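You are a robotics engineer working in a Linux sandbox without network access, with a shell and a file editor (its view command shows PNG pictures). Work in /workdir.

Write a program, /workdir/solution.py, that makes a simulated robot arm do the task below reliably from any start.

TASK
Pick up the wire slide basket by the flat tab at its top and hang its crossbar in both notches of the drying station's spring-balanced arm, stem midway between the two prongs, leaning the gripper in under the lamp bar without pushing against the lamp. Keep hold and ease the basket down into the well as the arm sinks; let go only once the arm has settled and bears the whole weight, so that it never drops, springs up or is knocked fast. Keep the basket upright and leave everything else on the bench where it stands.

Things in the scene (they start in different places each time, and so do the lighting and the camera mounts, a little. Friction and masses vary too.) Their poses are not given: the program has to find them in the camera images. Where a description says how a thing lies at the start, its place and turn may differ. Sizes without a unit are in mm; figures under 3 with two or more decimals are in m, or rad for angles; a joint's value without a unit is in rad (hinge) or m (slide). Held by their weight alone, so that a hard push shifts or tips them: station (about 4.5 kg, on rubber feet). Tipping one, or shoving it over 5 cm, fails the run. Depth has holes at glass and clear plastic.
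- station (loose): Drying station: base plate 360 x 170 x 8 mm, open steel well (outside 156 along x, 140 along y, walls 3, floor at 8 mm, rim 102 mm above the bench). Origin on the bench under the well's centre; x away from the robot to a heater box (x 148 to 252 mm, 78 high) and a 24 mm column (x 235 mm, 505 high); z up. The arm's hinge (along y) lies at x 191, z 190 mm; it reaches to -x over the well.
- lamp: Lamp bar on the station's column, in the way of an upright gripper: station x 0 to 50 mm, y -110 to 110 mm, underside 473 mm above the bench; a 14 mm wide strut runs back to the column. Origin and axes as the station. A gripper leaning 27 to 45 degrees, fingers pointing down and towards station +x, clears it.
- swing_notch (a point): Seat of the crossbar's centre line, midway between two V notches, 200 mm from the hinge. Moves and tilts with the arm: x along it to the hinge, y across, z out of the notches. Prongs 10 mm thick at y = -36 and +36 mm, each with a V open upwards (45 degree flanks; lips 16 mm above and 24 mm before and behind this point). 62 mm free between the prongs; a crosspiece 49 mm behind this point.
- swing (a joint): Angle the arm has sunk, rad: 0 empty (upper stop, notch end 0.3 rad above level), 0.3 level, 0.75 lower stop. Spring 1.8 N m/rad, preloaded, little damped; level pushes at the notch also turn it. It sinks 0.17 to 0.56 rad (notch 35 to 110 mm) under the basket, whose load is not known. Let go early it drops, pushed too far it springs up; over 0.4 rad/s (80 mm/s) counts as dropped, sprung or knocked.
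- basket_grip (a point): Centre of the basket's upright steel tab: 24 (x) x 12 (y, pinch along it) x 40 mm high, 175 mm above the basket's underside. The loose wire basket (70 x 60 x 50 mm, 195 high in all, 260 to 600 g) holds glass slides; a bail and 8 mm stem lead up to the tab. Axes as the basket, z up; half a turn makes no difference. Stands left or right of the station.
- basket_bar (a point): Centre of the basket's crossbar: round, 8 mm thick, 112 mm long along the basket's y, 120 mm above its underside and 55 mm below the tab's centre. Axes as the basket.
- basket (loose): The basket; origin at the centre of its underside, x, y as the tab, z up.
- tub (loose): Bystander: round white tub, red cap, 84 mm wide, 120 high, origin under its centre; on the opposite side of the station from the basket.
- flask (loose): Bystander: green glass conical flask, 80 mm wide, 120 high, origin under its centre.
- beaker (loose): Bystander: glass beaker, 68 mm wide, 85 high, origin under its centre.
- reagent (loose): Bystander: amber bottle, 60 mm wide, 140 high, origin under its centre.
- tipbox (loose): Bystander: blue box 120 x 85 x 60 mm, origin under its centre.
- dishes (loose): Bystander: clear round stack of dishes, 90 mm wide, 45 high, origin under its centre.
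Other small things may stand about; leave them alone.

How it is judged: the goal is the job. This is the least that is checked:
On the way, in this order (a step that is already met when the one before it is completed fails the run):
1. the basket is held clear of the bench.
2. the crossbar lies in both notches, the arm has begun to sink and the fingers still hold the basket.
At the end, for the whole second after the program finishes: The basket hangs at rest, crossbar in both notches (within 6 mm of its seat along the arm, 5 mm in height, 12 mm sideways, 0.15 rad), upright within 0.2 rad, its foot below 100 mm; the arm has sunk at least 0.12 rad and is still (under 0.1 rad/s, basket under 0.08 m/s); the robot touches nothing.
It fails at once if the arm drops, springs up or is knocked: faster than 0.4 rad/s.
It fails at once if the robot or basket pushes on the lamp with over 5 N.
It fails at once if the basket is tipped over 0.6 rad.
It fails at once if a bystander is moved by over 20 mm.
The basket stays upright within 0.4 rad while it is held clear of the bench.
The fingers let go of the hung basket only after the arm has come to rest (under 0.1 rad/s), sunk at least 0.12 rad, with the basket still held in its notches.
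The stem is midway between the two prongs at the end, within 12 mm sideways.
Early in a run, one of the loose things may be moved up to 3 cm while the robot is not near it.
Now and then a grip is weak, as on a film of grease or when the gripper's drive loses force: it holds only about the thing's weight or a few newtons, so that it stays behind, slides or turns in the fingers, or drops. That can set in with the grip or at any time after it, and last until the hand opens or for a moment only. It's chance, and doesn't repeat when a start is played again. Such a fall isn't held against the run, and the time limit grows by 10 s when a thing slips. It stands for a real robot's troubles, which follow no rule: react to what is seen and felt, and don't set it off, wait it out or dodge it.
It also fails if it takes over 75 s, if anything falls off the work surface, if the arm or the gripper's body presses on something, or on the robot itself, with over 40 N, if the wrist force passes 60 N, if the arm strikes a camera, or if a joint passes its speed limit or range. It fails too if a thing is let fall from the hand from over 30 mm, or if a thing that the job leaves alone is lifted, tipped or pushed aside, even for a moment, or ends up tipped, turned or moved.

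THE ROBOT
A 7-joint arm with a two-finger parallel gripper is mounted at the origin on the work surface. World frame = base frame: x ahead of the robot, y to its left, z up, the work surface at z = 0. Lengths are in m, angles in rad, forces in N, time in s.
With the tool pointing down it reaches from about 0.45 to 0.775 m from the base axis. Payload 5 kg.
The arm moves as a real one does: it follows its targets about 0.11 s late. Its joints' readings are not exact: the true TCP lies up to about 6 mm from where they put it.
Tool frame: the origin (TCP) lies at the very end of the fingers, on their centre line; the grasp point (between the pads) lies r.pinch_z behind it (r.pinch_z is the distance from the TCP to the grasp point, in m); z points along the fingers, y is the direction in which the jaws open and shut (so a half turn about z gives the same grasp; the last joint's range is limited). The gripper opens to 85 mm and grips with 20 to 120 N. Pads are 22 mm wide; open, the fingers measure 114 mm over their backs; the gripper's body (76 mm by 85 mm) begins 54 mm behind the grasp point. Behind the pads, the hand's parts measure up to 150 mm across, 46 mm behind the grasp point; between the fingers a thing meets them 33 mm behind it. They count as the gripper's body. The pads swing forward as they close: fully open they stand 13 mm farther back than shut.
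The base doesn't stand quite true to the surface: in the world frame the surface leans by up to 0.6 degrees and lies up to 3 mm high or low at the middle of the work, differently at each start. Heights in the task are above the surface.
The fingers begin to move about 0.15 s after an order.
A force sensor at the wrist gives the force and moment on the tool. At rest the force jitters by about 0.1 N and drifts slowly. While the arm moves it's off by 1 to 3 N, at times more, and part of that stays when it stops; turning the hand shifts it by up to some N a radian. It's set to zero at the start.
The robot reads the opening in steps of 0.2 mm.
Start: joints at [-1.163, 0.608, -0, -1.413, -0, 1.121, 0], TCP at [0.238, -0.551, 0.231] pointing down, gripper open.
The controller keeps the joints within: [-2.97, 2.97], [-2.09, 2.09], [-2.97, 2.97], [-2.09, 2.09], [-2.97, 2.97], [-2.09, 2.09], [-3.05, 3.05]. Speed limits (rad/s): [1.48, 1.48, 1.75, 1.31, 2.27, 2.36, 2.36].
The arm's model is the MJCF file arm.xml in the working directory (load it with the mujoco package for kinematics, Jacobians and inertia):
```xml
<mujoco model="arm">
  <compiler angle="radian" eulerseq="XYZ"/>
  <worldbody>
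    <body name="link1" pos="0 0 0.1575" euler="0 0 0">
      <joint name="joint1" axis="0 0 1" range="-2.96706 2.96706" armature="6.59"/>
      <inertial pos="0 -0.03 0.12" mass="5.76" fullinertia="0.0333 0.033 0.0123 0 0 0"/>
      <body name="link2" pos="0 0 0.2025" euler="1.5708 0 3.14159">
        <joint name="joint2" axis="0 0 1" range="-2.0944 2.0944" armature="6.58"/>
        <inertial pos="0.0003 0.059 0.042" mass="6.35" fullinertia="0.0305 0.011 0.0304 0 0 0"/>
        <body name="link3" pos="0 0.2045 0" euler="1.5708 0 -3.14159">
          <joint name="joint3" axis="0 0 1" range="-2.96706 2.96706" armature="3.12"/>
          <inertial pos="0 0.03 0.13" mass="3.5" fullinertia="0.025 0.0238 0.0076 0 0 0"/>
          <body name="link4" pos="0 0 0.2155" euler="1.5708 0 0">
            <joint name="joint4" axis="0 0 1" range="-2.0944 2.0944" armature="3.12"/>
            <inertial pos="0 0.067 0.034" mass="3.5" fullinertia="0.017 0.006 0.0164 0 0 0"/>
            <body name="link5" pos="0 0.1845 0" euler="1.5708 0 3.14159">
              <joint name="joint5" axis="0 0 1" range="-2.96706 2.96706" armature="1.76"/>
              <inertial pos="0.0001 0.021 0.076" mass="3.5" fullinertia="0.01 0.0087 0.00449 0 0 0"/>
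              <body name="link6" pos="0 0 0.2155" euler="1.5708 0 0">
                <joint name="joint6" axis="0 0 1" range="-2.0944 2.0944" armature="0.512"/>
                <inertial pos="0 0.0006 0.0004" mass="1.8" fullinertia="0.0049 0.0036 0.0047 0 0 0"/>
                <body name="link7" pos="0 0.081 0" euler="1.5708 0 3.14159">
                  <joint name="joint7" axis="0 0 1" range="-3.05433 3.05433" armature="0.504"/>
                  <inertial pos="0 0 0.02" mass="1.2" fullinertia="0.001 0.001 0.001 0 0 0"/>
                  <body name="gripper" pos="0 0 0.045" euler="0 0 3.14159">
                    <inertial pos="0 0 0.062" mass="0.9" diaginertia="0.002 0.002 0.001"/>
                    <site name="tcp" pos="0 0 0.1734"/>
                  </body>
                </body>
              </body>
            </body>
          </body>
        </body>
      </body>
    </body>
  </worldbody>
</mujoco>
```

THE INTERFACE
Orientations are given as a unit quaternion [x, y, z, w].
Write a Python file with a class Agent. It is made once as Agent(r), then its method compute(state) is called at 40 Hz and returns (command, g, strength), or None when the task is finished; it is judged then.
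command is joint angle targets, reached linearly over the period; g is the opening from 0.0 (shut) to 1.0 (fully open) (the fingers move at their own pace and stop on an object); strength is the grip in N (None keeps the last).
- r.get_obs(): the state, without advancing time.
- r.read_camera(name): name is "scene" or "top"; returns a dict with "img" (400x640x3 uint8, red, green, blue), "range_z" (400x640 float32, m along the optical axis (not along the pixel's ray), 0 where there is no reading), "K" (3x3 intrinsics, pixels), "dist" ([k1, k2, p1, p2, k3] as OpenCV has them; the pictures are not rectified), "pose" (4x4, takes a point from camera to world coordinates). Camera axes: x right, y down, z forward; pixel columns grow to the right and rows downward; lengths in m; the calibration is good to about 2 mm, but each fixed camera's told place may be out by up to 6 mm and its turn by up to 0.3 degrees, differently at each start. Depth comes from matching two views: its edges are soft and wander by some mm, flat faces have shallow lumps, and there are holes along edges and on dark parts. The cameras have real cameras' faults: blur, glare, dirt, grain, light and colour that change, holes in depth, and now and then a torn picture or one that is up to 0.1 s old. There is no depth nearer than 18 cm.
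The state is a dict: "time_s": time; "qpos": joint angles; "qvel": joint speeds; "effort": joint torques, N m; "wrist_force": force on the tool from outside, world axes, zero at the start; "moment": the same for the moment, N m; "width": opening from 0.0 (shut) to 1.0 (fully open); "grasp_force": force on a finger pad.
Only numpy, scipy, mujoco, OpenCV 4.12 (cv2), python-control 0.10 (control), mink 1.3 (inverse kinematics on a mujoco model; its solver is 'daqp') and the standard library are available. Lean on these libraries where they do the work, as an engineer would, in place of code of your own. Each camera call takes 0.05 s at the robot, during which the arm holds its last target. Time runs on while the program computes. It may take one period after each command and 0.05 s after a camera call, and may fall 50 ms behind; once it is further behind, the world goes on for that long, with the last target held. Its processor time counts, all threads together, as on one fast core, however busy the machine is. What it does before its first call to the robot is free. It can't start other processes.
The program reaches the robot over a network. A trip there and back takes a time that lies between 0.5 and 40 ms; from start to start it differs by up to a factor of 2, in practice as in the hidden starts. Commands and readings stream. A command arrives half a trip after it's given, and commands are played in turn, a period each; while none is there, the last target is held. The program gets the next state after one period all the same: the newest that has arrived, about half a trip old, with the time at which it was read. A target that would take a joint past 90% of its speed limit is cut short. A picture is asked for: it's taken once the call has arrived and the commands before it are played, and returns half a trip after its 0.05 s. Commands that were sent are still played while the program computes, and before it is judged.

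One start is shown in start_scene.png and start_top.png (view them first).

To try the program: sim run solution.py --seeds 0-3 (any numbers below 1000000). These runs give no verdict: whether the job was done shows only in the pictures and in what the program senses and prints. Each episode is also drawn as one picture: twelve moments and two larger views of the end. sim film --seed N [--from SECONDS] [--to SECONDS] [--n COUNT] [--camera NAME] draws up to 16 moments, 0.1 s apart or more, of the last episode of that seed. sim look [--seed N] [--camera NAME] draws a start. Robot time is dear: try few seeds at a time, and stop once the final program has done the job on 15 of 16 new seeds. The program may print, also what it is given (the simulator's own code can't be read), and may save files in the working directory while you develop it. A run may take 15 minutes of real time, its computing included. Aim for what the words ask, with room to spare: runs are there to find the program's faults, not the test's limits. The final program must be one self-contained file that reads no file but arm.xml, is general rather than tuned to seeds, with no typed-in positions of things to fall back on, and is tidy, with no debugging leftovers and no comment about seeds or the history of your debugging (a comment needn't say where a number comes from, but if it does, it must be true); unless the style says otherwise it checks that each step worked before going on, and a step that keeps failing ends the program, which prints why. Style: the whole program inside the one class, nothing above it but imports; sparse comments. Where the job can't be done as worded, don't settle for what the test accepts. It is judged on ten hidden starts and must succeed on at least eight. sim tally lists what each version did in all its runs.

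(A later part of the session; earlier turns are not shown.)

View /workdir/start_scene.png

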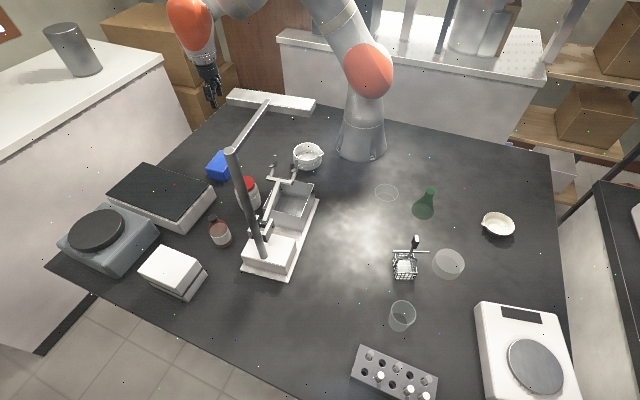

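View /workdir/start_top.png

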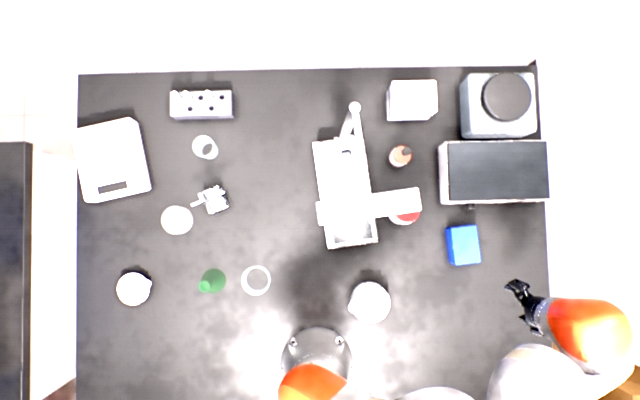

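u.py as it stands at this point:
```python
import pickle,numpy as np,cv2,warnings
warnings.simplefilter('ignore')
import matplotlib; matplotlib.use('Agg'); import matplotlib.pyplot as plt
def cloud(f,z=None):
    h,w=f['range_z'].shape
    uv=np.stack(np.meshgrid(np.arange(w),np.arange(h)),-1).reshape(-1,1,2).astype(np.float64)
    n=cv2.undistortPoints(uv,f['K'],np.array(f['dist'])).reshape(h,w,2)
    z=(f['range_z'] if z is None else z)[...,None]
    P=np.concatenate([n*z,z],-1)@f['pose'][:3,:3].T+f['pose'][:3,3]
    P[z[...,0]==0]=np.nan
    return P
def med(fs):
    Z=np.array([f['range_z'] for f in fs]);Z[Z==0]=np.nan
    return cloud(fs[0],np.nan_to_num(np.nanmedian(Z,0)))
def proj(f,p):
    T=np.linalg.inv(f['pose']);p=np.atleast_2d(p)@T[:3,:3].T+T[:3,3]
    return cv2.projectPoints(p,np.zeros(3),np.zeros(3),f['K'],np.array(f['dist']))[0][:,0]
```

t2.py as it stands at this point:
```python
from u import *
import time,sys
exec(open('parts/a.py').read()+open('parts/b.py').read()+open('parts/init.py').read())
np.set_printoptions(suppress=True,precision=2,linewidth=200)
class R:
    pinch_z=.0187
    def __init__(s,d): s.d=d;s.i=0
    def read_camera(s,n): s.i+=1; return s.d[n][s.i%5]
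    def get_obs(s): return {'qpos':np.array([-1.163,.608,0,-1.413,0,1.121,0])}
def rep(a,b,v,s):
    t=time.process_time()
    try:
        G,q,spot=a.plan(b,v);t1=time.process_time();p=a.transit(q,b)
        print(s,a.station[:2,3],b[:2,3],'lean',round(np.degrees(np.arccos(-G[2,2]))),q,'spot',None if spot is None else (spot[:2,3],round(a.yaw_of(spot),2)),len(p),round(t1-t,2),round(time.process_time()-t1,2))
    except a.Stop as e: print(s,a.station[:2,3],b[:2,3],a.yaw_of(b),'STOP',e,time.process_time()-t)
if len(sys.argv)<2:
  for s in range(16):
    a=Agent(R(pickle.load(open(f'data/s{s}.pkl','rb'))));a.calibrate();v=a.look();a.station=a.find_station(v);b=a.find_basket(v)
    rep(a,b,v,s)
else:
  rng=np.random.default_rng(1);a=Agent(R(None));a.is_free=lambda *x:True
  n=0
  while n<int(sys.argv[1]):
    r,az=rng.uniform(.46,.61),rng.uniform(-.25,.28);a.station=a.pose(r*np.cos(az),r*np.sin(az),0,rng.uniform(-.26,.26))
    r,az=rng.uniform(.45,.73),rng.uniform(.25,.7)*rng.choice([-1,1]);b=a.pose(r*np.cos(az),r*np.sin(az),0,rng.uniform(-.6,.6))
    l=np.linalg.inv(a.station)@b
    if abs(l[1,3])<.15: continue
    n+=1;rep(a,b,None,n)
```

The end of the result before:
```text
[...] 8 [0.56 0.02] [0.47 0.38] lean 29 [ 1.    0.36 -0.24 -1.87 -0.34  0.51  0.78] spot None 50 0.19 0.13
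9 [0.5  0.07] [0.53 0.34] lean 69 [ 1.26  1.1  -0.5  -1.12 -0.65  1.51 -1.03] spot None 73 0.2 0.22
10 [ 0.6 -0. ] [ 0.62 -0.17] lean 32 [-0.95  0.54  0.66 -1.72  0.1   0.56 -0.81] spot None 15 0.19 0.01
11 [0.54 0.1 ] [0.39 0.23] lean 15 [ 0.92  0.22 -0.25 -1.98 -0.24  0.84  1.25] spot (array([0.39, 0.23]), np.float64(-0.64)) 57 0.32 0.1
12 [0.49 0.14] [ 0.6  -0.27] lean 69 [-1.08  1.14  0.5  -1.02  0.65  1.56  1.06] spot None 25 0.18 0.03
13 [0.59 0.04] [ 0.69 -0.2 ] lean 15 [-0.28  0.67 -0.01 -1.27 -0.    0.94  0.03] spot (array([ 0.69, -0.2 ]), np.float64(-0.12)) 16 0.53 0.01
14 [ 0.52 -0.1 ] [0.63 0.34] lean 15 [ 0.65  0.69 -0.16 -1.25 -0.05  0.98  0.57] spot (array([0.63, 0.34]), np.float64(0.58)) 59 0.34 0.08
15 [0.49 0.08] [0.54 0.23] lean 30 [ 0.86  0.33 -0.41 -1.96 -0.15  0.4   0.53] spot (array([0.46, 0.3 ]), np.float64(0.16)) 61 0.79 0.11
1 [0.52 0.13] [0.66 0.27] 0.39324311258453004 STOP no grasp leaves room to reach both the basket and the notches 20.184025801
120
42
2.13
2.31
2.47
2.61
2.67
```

```bash
cd /workdir; cat > parts/c.py <<'E'

    # ---- motion and touch ----

    def compute(self, state):
        self.state = state
        self.forces.append(np.array(state["wrist_force"], float))
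        try:
            next(self.steps)
        except StopIteration:
            return None
        return self.q.copy(), self.opening / self.FULL_WIDTH, self.strength

    def wait(self, seconds):
        for _ in range(round(seconds / self.DT)):
            yield

    def play(self, path, speed, ramp=0.35, until=None):
        """Runs along a joint path; returns True if `until` cut it short."""
        hands = np.array([self.hand_at(q) for q in path])
        spans = np.maximum(np.linalg.norm(np.diff(hands[:, :3, 3], axis=0), axis=1) / speed,
                           (np.abs(np.diff(path, axis=0)) / self.JOINT_SPEED).max(1) / min(0.7, 2.5 * speed + 0.1))
        times = np.r_[0, np.cumsum(spans + 1e-6)]
        window = np.hanning(round(ramp / self.DT) + 2)[1:-1]
        clock = np.arange(-len(window), times[-1] / self.DT + len(window) + 1) * self.DT
        smooth = [np.convolve(np.interp(clock, times, joint), window / window.sum(), "valid") for joint in path.T]
        for q in np.transpose(smooth):
            if until and until():
                return True
            self.q = q
            yield
        return False

    def move(self, hands, speed, ramp=0.35, until=None):
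        path = self.track([self.hand_at(self.q)] + list(hands), self.q)
        if path is None:
            raise self.Retry("a move is out of reach")
        return (yield from self.play(path, speed, ramp, until))

    def force(self, seconds=0.05):
        return np.mean(self.forces[-round(seconds / self.DT):], 0)

    def feel(self, seconds=0.4):
        yield from self.wait(0.25 + seconds)
        return self.force(seconds)

    def width(self):
        return self.state["width"] * self.FULL_WIDTH
E
cat >> parts/init.py <<'E'
        self.opening, self.strength = self.FULL_WIDTH, 60.0
        self.forces = []
        self.steps = self.job()
E
cat > parts/exp.py <<'E'

    def job(self):
        self.tag='look'
        self.calibrate(); v=self.look(); self.station=self.find_station(v); b=self.find_basket(v)
        G,q,spot=self.plan(b,v); print(b[:2,3],self.station[:2,3],self.state['time_s'])
        self.tag='transit'
        yield from self.play(self.transit(q,b),0.6,0.5)
        self.tag='relook'
        yield from self.wait(0.3)
        v=self.look(); self.station=self.find_station(v); b=self.find_basket(v);print(b[:2,3],self.station[:2,3],self.state['time_s'])
        self.tag='approach'; self.opening=0.055
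        yield from self.move([self.standoff(b@G),self.pose(z=0.01)@b@G@self.pose(z=-0.02),b@G],0.1)
        self.tag='still'; yield from self.wait(1)
        self.tag='close'
        for w in np.linspace(0.055,0,50):
            self.opening=w; yield
        yield from self.wait(1)
        for dz in (0.008,0.016,0.008,0.016):
            self.tag='lift'; yield from self.move([self.pose(z=dz)@b@G],0.02)
            self.tag='still'; yield from self.wait(1)
        self.tag='carry'; yield from self.move([T@G for T in self.carry_route(b,G)[1:]],0.2,0.5)
        self.tag='still'; yield from self.wait(1.5)
        v=self.look()
        import pickle; pickle.dump((v,self.station,self.hand_at(self.state['qpos'])@np.linalg.inv(G)),open('/workdir/data/held%s.pkl'%self.key,'wb'))
        hb=self.find_basket(v,self.CARRY_Z,self.front(G)[:3,3])
        print('held',None if hb is None else (np.linalg.inv(self.front(G))@hb)[:3,3],self.dbg)
        F=self.front(G)
        for dz,sp in ((0.02,0.02),(-0.02,0.02),(-0.06,0.02),(0.0,0.04)):
            self.tag='free'; yield from self.move([self.pose(x=-0.0,z=dz if dz>-.03 else -.02,y=0 if dz>-.03 else .02)@F@G],sp)
            self.tag='still'; yield from self.wait(1)
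        self.tag='enter'; yield from self.move([self.hang_route(G)[1]@G],0.06)
        self.tag='still'; f0=yield from self.feel(0.8)
        self.tag='down'; yield from self.move([self.hung(0)@G],0.03)
        for a in np.arange(0.05,0.56,0.05):
            self.tag='sink'; yield from self.move([self.hung(a)@G],0.02)
            self.tag='still'; f=yield from self.feel(0.5)
            if f[2]>0: break
        self.tag='release'
        w0=self.width()
        for w in np.linspace(0,w0+0.004,200):
            self.opening=w; yield
        self.opening=0.05
        yield from self.wait(1)
        self.tag='away'; yield from self.move([self.hand_at(self.q)@self.pose(z=-0.04)],0.05)
        yield from self.wait(1)
E
cat > parts/log.py <<'E'

_Base=Agent
class Agent(_Base):
    tag=''
    def __init__(s,r):
        super().__init__(r); s.log=[]; s.key='%d'%(abs(s.q[2])*1e12%1e6); print('key',s.key)
    def compute(s,st):
        import pickle,traceback
        try: out=super().compute(st)
        except Exception: print(traceback.format_exc()); out=None
        fr=s.steps; names=[]
        while fr is not None and getattr(fr,'gi_frame',None): names.append(fr.gi_code.co_name); fr=fr.gi_yieldfrom
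        keep=s.config.q
        s.log.append(dict(st,tag=s.tag or '/'.join(names[1:4]),q=s.q.copy(),open=s.opening,hand=s.hand_at(st['qpos']),station=getattr(s,'station',np.eye(4))))
        if out is None: pickle.dump(s.log,open('/workdir/data/log%s.pkl'%s.key,'wb'))
        return out
E
cat > pl.py <<'E'
from u import *
import sys
L=pickle.load(open(f'data/log{sys.argv[1]}.pkl','rb'))
if len(sys.argv)>2: L=[l for l in L if float(sys.argv[2])<=l['time_s']<=float(sys.argv[3])]
g=lambda k:np.array([l[k] for l in L]);t=g('time_s');S=L[-1]['station']
fig,ax=plt.subplots(5,1,figsize=(20,15),sharex=True,height_ratios=[3,2,2,1,1])
ax[0].plot(t,g('wrist_force')@S[:3,:3]);ax[0].set_ylim(-8,6);ax[1].plot(t,g('moment')@S[:3,:3]);ax[2].plot(t,(np.linalg.inv(S)@g('hand'))[:,:3,3]);ax[2].set_ylim(-.1,.38);ax[3].plot(t,g('width')*85,t,g('open')*1e3);ax[3].set_ylim(0,40);ax[4].plot(t,g('grasp_force'))
ax[0].legend('xyz');p=None
for l in L:
    if l['tag']!=p: p=l['tag'];ax[0].axvline(l['time_s'],c='k',lw=.3);ax[0].text(l['time_s'],-7.8,p,rotation=90,size=8)
for a in ax:a.grid()
plt.tight_layout();plt.savefig('a.png',dpi=85)
E
cat parts/{a,b,init,c,exp,log}.py > exp.py; sim run exp.py --seeds 1,3 || sim run exp.py --seeds 1-1
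```

```text
seed 1: stopped at 42.52 s: the force at the wrist passed 60 N (42.52 s, 0.53 s of it while the program computed)
  peaks (forces smoothed over 0.04 s; joint_speed as a share of its limit): {'wrist_N': 60.85, 'joint_speed': 0.54}
  printed:
    key 829671
    [ 0.62800908 -0.28107325] [0.57436205 0.02387338] 0.0
    [ 0.62897521 -0.27993404] [0.57419681 0.0241267 ] 2.9667
    held [-0.00482226  0.00201266  0.        ] 9
seed 3: ran (59.38 s, 0.82 s of it while the program computed)
  peaks (forces smoothed over 0.04 s; joint_speed as a share of its limit): {'wrist_N': 12.23, 'joint_speed': 0.54}
  printed:
    key 812735
    [ 0.49250399 -0.2248368 ] [0.4707155  0.00406134] 0.0
    [ 0.49210703 -0.22450253] [0.47082864 0.00421797] 3.275
    held [0.00028105 0.00148073 0.        ] 7
seed 1 drawn, picture: /workdir/pics/film_18_1.png
seed 3 drawn, picture: /workdir/pics/film_18_3.png
2 run
```

```bash
cd /workdir; python pl.py 812735
```

View /workdir/a.png

View /workdir/pics/film_18_1.png

View /workdir/pics/film_18_3.png

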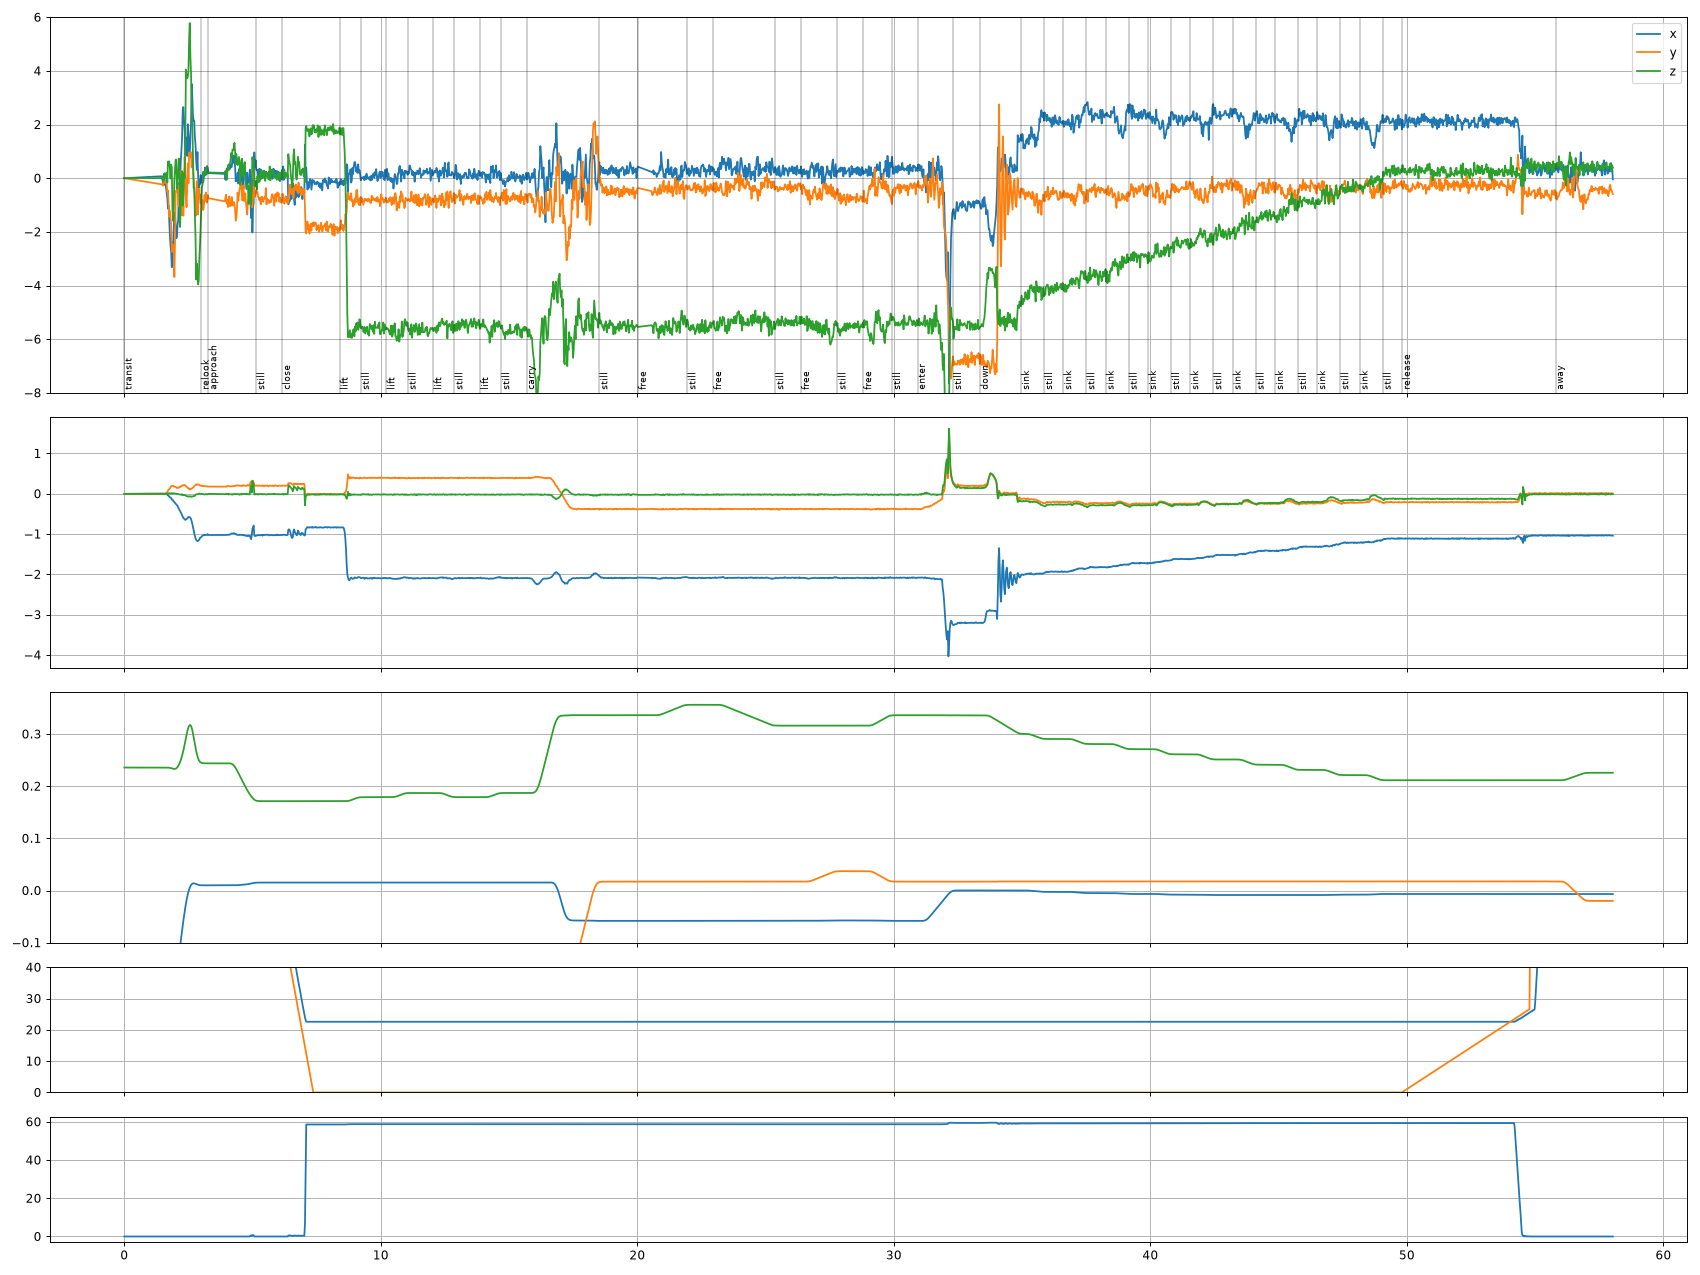

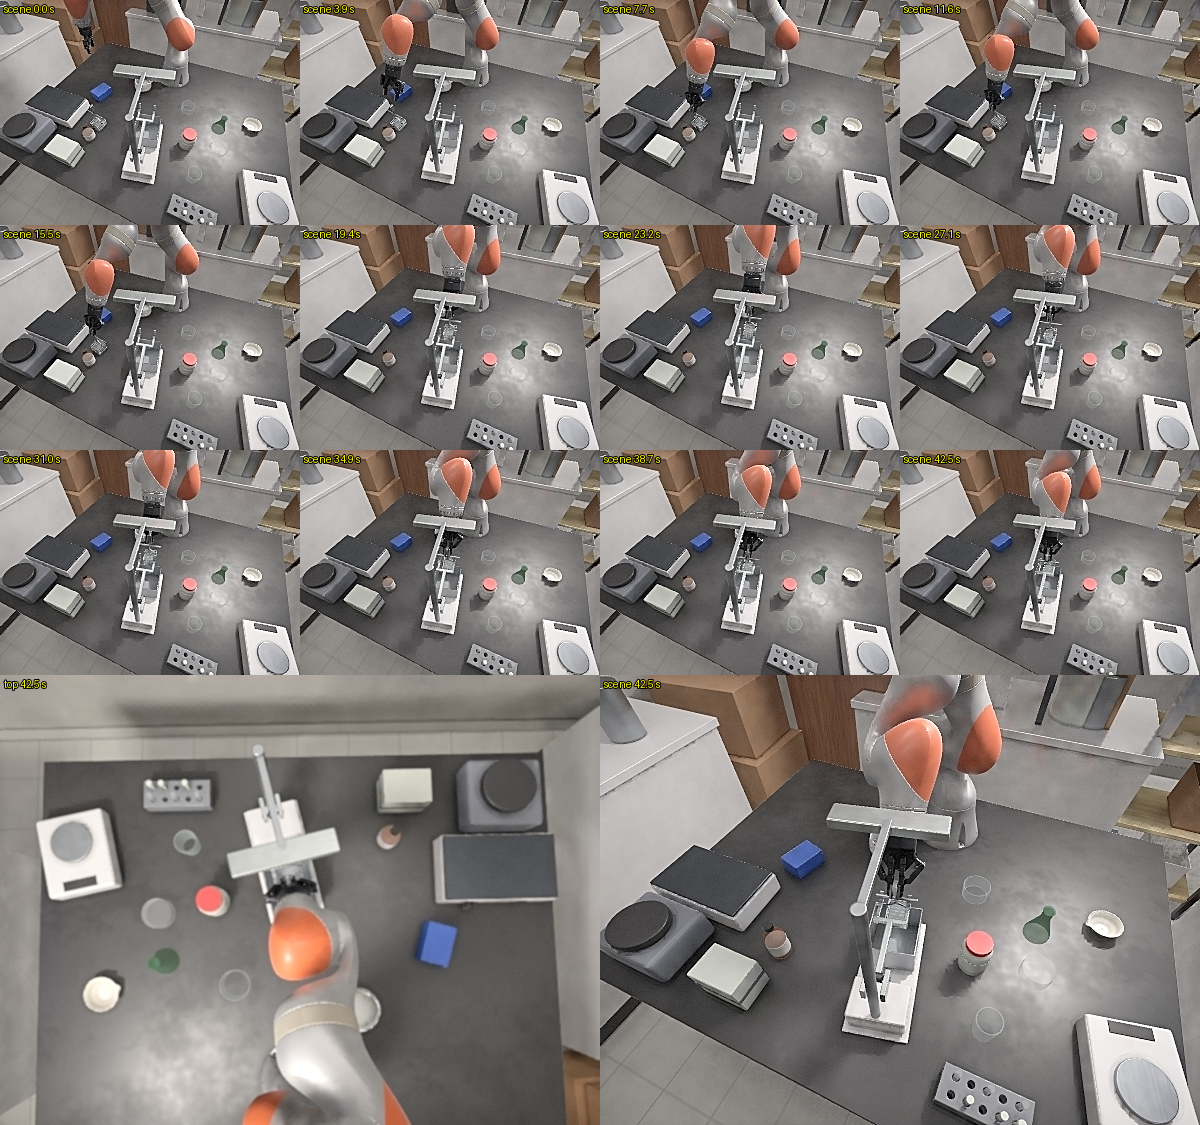

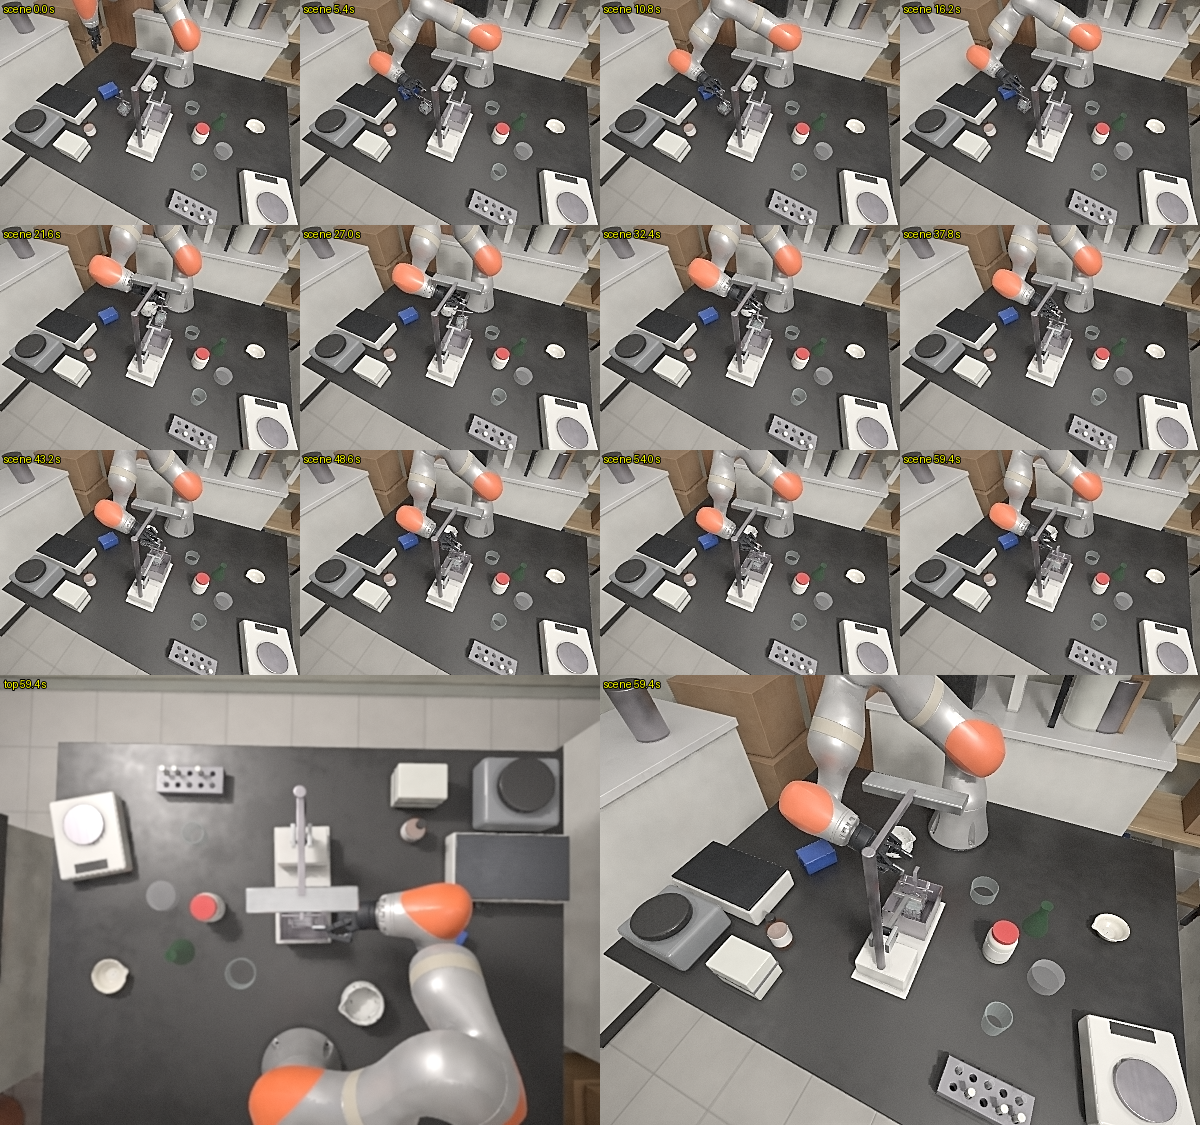

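```bash
cd /workdir; cat > t4.py <<'E'
import sys; sys.argv=['x','0']; exec(open('t2.py').read())
A=[];B=[];views=[]
for s in range(16):
    a=Agent(R(pickle.load(open(f'data/s{s}.pkl','rb'))));a.calibrate();v=a.look();a.station=a.find_station(v);b=a.find_basket(v)
    p=v[1]['cloud'].reshape(-1,3)
    x=a.apply(np.linalg.inv(a.station),p);A.append(x[(abs(x[:,0])<.08)&(abs(x[:,1])<.06)&(x[:,2]>.19)&(x[:,2]<.3)])
    views.append((dict(a.r.d['scene'][0],pose=a.cams['scene']['pose']),np.mean([x['img'] for x in a.r.d['scene']],0),a.station,b,v[1]['cloud']))
fig,ax=plt.subplots(2,3,figsize=(20,13));ax=ax.ravel()
A=np.concatenate(A);ax[0].plot(A[:,0],A[:,1],'.',ms=2);m=abs(A[:,1]-.04)<.006;ax[1].plot(A[m,0],A[m,2],'.',ms=2)
Y,Z=np.meshgrid(np.linspace(-.07,.07,141),np.linspace(0,.2,201));ims=[];hs=[]
for f,im,S,b,c in views:
    if b[1,3]<0: continue
    uv=proj(f,a.apply(b,np.c_[0*Y.ravel(),Y.ravel(),Z.ravel()])).astype(np.float32).reshape(*Y.shape,2)
    ims.append(cv2.remap(im.astype(np.float32),uv,None,cv2.INTER_CUBIC));hs.append(cv2.remap(c[...,2].astype(np.float32),uv,None,cv2.INTER_NEAREST)-Z)
ax[2].imshow(np.clip(np.mean(ims,0)/200,0,1),origin='lower',extent=(-70,70,0,200));ax[3].imshow(np.mean(np.abs(hs)<.015,0),origin='lower',extent=(-70,70,0,200))
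X,Z=np.meshgrid(np.linspace(-.05,.08,131),np.linspace(.19,.29,101));ims=[]
for f,im,S,b,c in views:
    if a.yaw_of(S)>-.15: continue
    uv=proj(f,a.apply(S,np.c_[X.ravel(),0*X.ravel()+.041,Z.ravel()])).astype(np.float32).reshape(*X.shape,2)
    ims.append(cv2.remap(im.astype(np.float32),uv,None,cv2.INTER_CUBIC))
ax[4].imshow(np.clip(np.mean(ims,0)/220,0,1),origin='lower',extent=(-50,80,190,290))
for x in ax[:2]:x.set_aspect(1);x.grid()
plt.tight_layout();plt.savefig('a.png',dpi=80)
E
python t4.py; sim film --seed 1 --from 30.5 --to 33.5 --n 4
```

View /workdir/a.png

```text
picture: /workdir/pics/part_0_1.png
Traceback (most recent call last):
  File "/workdir/t4.py", line 1, in <module>
    import sys; sys.argv=['x','0']; exec(open('t2.py').read())
                                    ~~~~^^^^^^^^^^^^^^^^^^^^^^
  File "<string>", line 21, in <module>
  File "<string>", line 458, in __init__
AttributeError: 'Agent' object has no attribute 'job'
```

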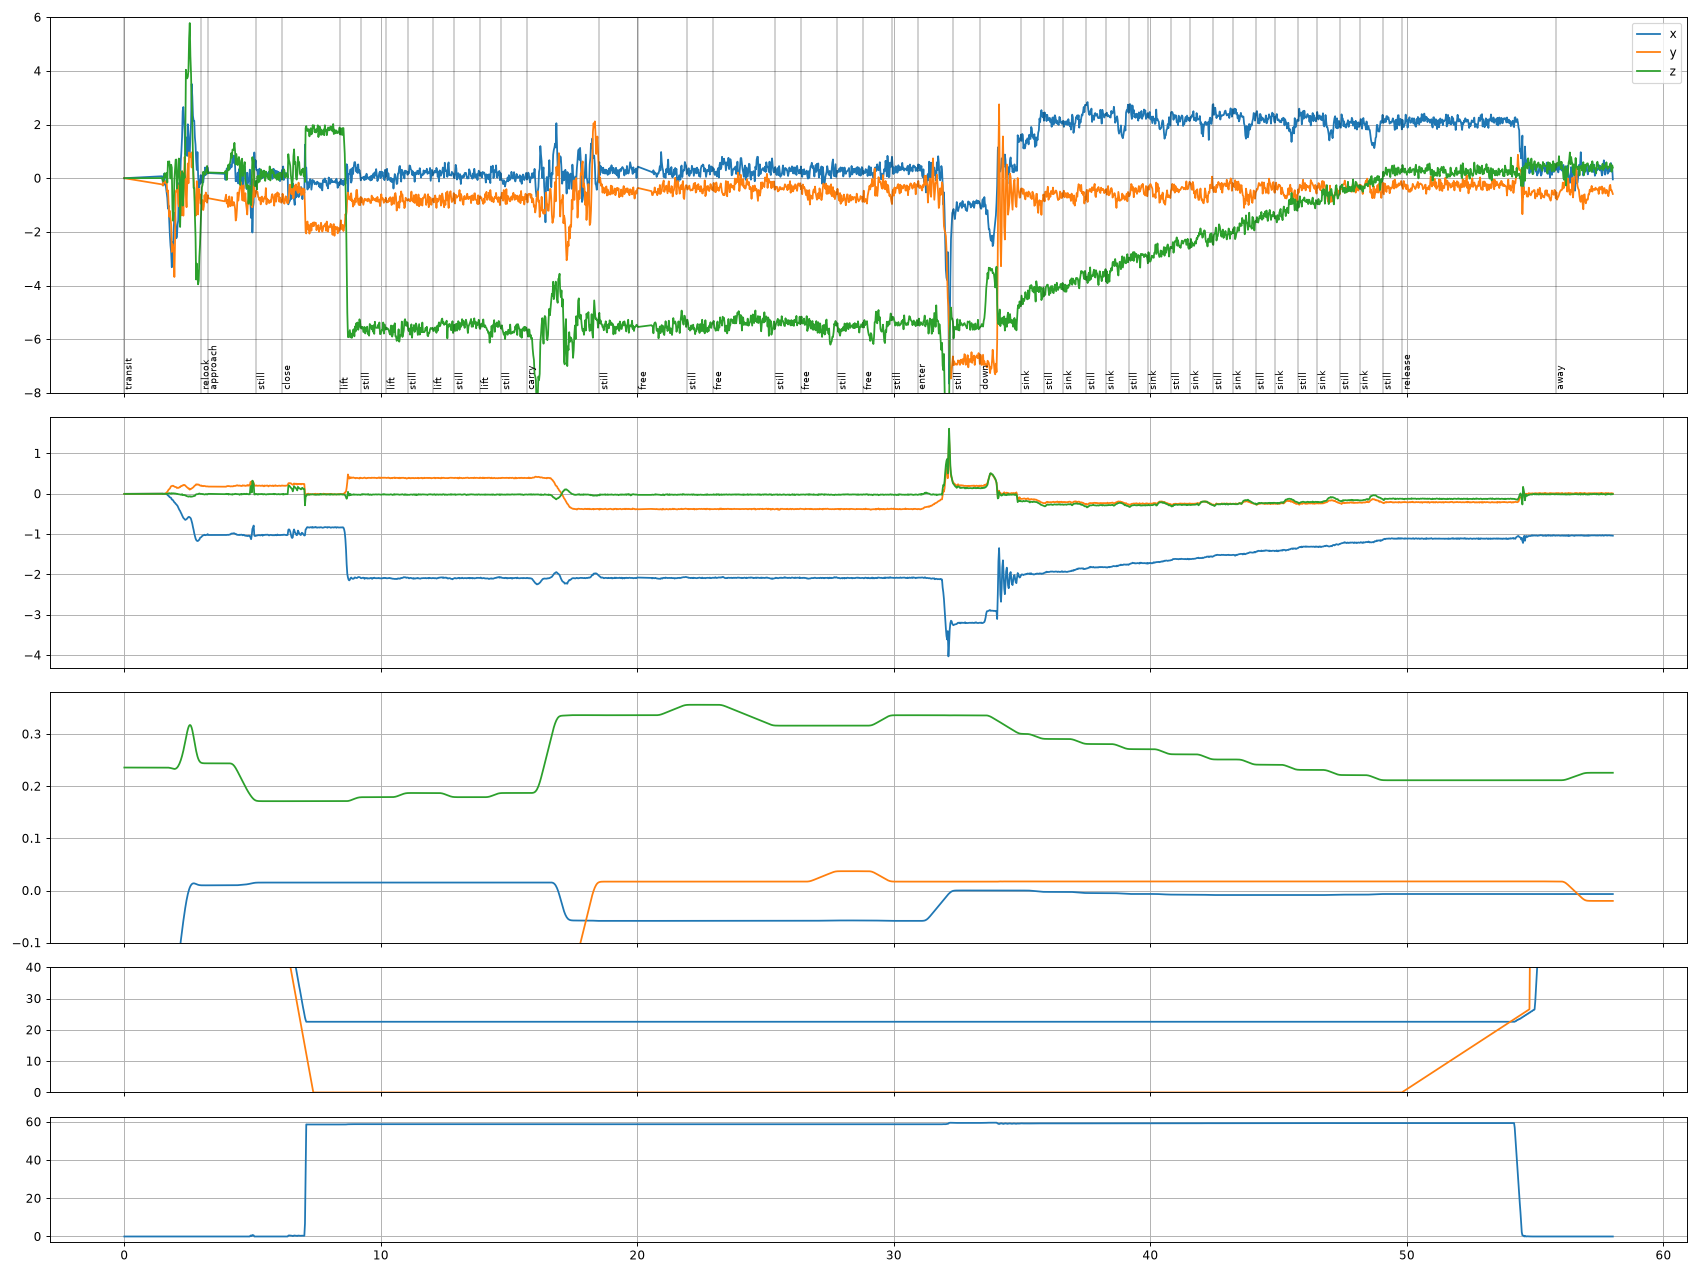

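```bash
cd /workdir; sed -i "s|+open('parts/init.py').read())|+open('parts/init.py').read()+'    def job(self): yield\\\\n')|" t2.py; python t4.py
```

View /workdir/a.png

View /workdir/pics/part_0_1.png

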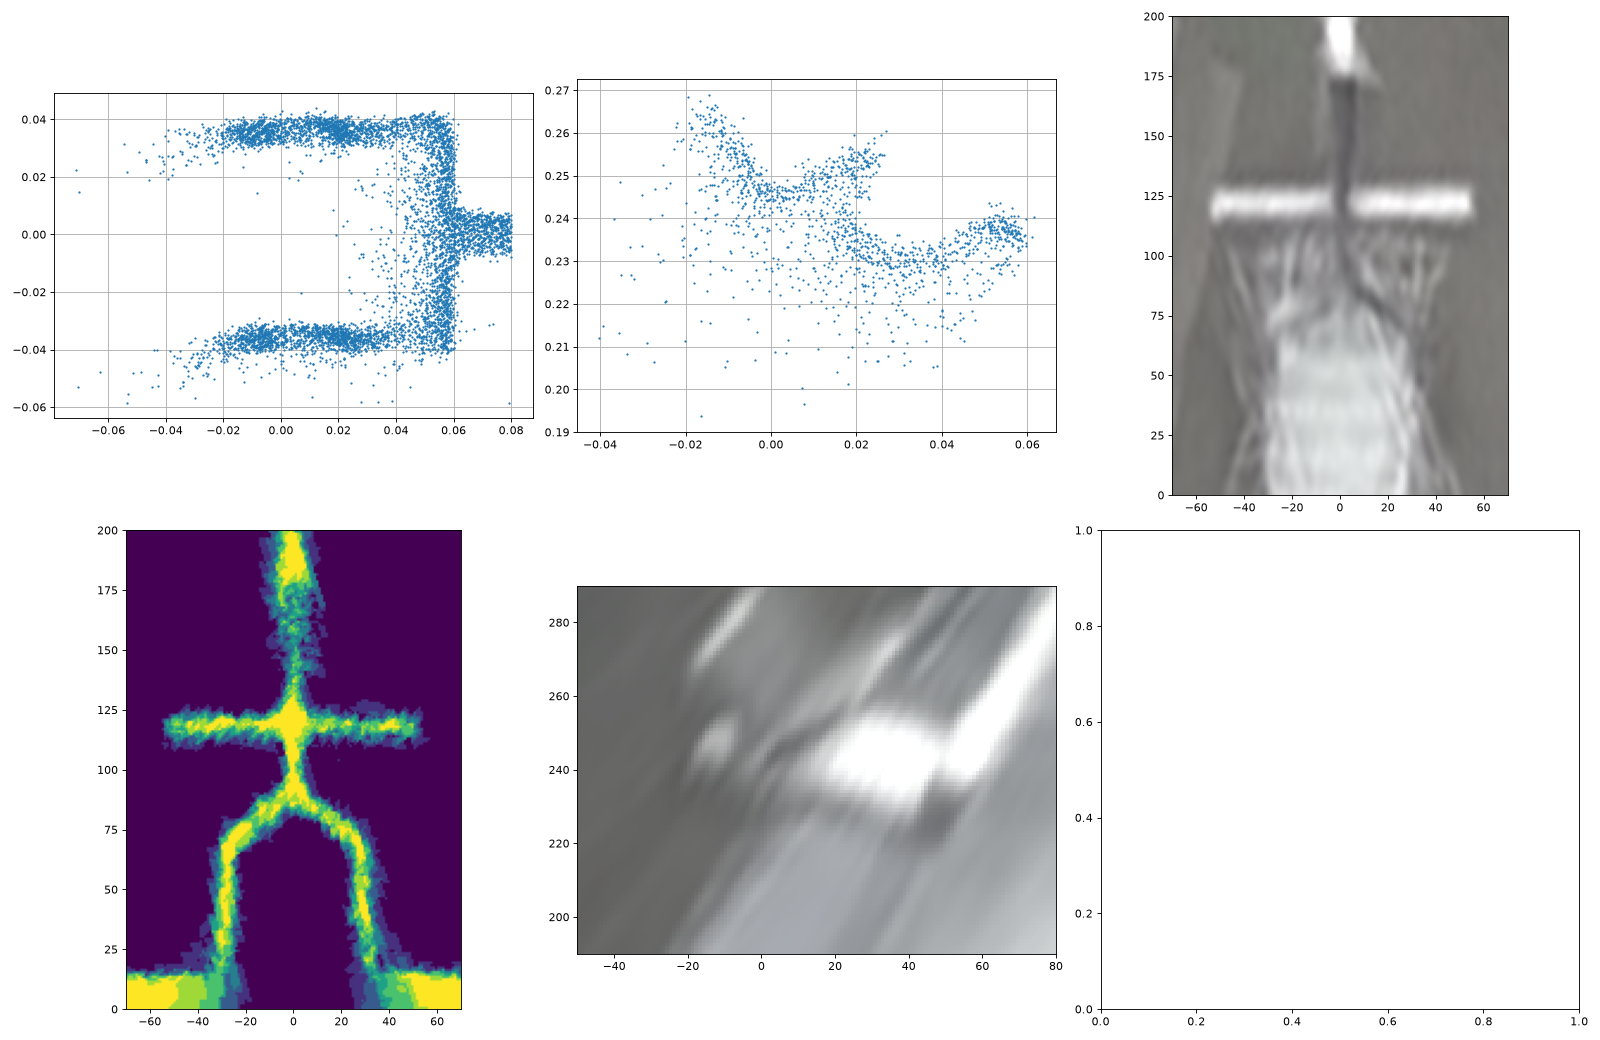

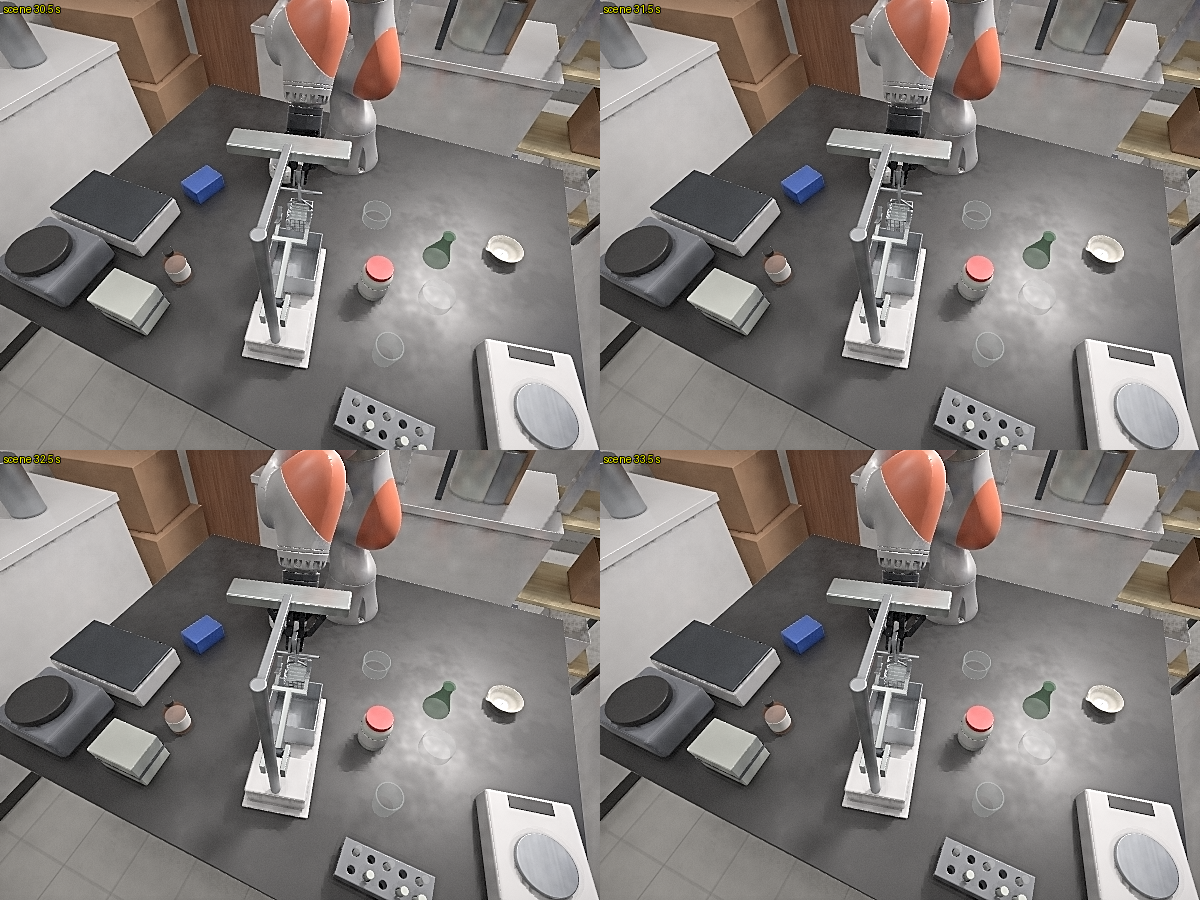

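```bash
cd /workdir; python - <<'E'
s=open('parts/exp.py').read()
a=s.index("        for dz in (0.008"); 
s=s[:a]+'''        self.tag='lift'; yield from self.move([self.pose(z=0.01)@b@G],0.02)
        self.tag='still'; yield from self.wait(0.6)
        self.tag='carry'; yield from self.move([T@G for T in self.carry_route(b,G)[1:]],0.2,0.5)
        self.tag='still'; yield from self.wait(0.5)
        v=self.look()
        import pickle; pickle.dump((v,self.station,self.hand_at(self.state['qpos'])@np.linalg.inv(G)),open('/workdir/data/held%s.pkl'%self.key,'wb'))
        hb=self.find_basket(v,self.CARRY_Z,self.front(G)[:3,3])
        off=(np.linalg.inv(self.front(G))@hb)[:3,3] if hb is not None else np.zeros(3)
        print('held',off,self.dbg)
        at=lambda x,y,z:self.station@self.pose(x/1e3-off[0],y/1e3-off[1],z/1e3-0.12)@G
        def probe(a,b_,sp=0.015):
            self.tag='go'; yield from self.move([at(*a)],0.05,0.2)
            yield from self.wait(0.3); m0=np.array(self.state['moment']); f0=self.force(0.15)
            self.tag='probe'
            hit=yield from self.move([at(*b_)],sp,0.15,lambda:np.linalg.norm(self.state['moment']-m0)>0.12 or np.linalg.norm(self.force(0.075)-f0)>1.0)
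            p=((np.linalg.inv(self.station)@self.hand_at(self.state['qpos'])@np.linalg.inv(G))[:3,3]+off+(0,0,.12))*1e3
            yield from self.wait(0.25)
            R=self.station[:3,:3]
            print(a,b_,hit,p.round(1),((self.force(0.1)-f0)@R).round(1),((self.state['moment']-m0)@R).round(2))
            return hit
        good=None
        for z in (288,285,282,279,276,273,270,260):
            hit=yield from probe((-40,4,z),(-12,4,z))
            if not hit: good=z
        if good:
            yield from self.move([at(-40,0,good)],0.03,0.2)
            yield from probe((-40,0,good),(-12,0,good))
            yield from probe((-6,0,good-6),(-6,0,good-6.1))
            yield from probe((0,5,262),(0,5,290))
            yield from probe((0,0,262),(0,0,285))
            yield from probe((0,0,262),(0,30,262),0.03)
            yield from probe((0,0,262),(0,-30,262),0.03)
            yield from probe((0,0,262),(0,0,240))
'''
s=s.replace("self.tag='still'; yield from self.wait(1)\n        self.tag='close'","self.tag='still'; yield from self.wait(.6)\n        self.tag='close'").replace("        yield from self.wait(1)\n        self.tag='lift'","        yield from self.wait(.3)\n        self.tag='lift'")
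open('parts/exp.py','w').write(s)
E
cat parts/{a,b,init,c,exp,log}.py > exp.py; sim run exp.py --seeds 1,5
```

```text
seed 1: ran (53.18 s, 0.69 s of it while the program computed)
  peaks (forces smoothed over 0.04 s; joint_speed as a share of its limit): {'wrist_N': 11.98, 'joint_speed': 0.53}
  printed:
    key 829671
    [ 0.62816069 -0.28046788] [0.57448105 0.02370188] 0.0
    [ 0.62911109 -0.27948095] [0.57438285 0.02357213] 3.0917
    held [-0.00515869  0.00233729  0.        ] 9
    (-40, 4, 288) (-12, 4, 288) True [-24.2   4.1 287.7] [-5.8 -0.2  1.3] [0.03 1.44 0.17]
    (-40, 4, 285) (-12, 4, 285) True [-24.2   4.1 284.7] [-6.9 -0.1  2.4] [0.03 1.66 0.21]
    (-40, 4, 282) (-12, 4, 282) True [-24.2   4.1 281.7] [-3.5 -0.7 -1.1] [-0.22  0.93  0.02]
    (-40, 4, 279) (-12, 4, 279) True [-22.4   4.1 278.7] [-0.7 -0.9 -1.1] [-0.22  0.27 -0.05]
    (-40, 4, 276) (-12, 4, 276) False [-13.1   4.1 275.7] [-0.4 -0.2 -0.5] [-0.08  0.1  -0.03]
    (-40, 4, 273) (-12, 4, 273) False [-13.1   4.1 272.7] [-0.2  0.  -0. ] [-0.01 -0.    0.  ]
    (-40, 4, 270) (-12, 4, 270) True [-19.4   4.1 269.7] [-0.5  0.2  1.4] [-0.03 -0.07 -0.01]
    (-40, 4, 260) (-12, 4, 260) True [-23.1   4.1 259.7] [-6.9  0.5 -1.8] [0.02 1.64 0.27]
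    (-40, 0, 273) (-12, 0, 273) False [-1.310e+01  1.000e-01  2.727e+02] [-0.1  0.2  0.1] [-0.01 -0.01 -0.  ]
    (-6, 0, 267) (-6, 0, 266.9) False [-6.400e+00  1.000e-01  2.667e+02] [ 0.   0.1 -0.1] [-0.02  0.01  0.  ]
    (0, 5, 262) (0, 5, 290) True [ -0.4   5.1 271.4] [-0.4 -2.2 -4.3] [-0.66  0.53 -0.19]
    (0, 0, 262) (0, 0, 285) True [-4.000e-01  1.000e-01  2.752e+02] [-1.3 -3.8 -2. ] [-1.06  0.47 -0.32]
    (0, 0, 262) (0, 30, 262) True [ -0.4  18.1 261.7] [-1.  -5.5 -5.3] [-1.48  0.79 -0.52]
    (0, 0, 262) (0, -30, 262) True [ -0.4 -21.  261.7] [-1.   4.2 -4. ] [1.18 0.6  0.43]
    (0, 0, 262) (0, 0, 240) True [-4.000e-01  1.000e-01  2.455e+02] [-1.   0.3  1.8] [-0.06  0.14 -0.05]
seed 5: ran (59.18 s, 0.67 s of it while the program computed)
  peaks (forces smoothed over 0.04 s; joint_speed as a share of its limit): {'wrist_N': 12.69, 'joint_speed': 0.7}
  printed:
    key 189206
    [0.55333903 0.25299056] [0.53633372 0.00642721] 0.0
    [0.57157965 0.23987755] [0.53629838 0.00618809] 5.3333
    held [ 0.00395474 -0.00056286  0.        ] 10
    (-40, 4, 288) (-12, 4, 288) True [-18.8   4.  287.8] [-5.5 -0.2  1. ] [0.01 1.51 0.16]
    (-40, 4, 285) (-12, 4, 285) True [-18.    3.9 284.8] [-1.7 -1.2 -1.5] [-0.35  0.56 -0.03]
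    (-40, 4, 282) (-12, 4, 282) False [-12.9   4.  281.8] [-0.4 -0.5 -0.6] [-0.11  0.1  -0.  ]
    (-40, 4, 279) (-12, 4, 279) False [-12.9   4.  278.8] [-0.3  0.   0.1] [0.01 0.03 0.01]
    (-40, 4, 276) (-12, 4, 276) False [-12.9   4.  275.8] [-0.2 -0.   0. ] [-0.01  0.01  0.02]
    (-40, 4, 273) (-12, 4, 273) True [-14.3   4.  272.8] [-0.1  0.3  1.2] [ 0.   -0.07  0.01]
    (-40, 4, 270) (-12, 4, 270) True [-19.1   4.  269.8] [-11.    0.1   5. ] [0.11 2.21 0.18]
    (-40, 4, 260) (-12, 4, 260) True [-16.1   4.  259.8] [-6.   0.  -1.6] [-0.01  1.51  0.2 ]
    (-40, 0, 276) (-12, 0, 276) False [-12.9  -0.  275.8] [-0.2 -0.   0.3] [-0.01  0.02  0.  ]
    (-6, 0, 270) (-6, 0, 269.9) False [ -6.3  -0.  269.8] [-0.1  0.1 -0. ] [ 0.01 -0.   -0.02]
    (0, 5, 262) (0, 5, 290) True [ -0.3   5.  277.6] [-0.5 -1.6 -3.4] [-0.64  0.41 -0.14]
    (0, 0, 262) (0, 0, 285) True [-3.000e-01 -1.000e-01  2.822e+02] [-0.6 -0.2 -0.6] [-0.08  0.21 -0.02]
    (0, 0, 262) (0, 30, 262) True [ -0.3  25.8 261.8] [  0.2 -10.1  -2.3] [-2.6   0.15 -0.8 ]
    (0, 0, 262) (0, -30, 262) True [ -0.3 -25.9 261.8] [-0.3 10.5 -2.9] [2.79 0.26 0.87]
    (0, 0, 262) (0, 0, 240) True [ -0.3  -0.  255.6] [1.  0.2 0.8] [-0.02 -0.29  0.04]
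seed 1 drawn, picture: /workdir/pics/film_20_1.png
seed 5 drawn, picture: /workdir/pics/film_20_5.png
2 run
```

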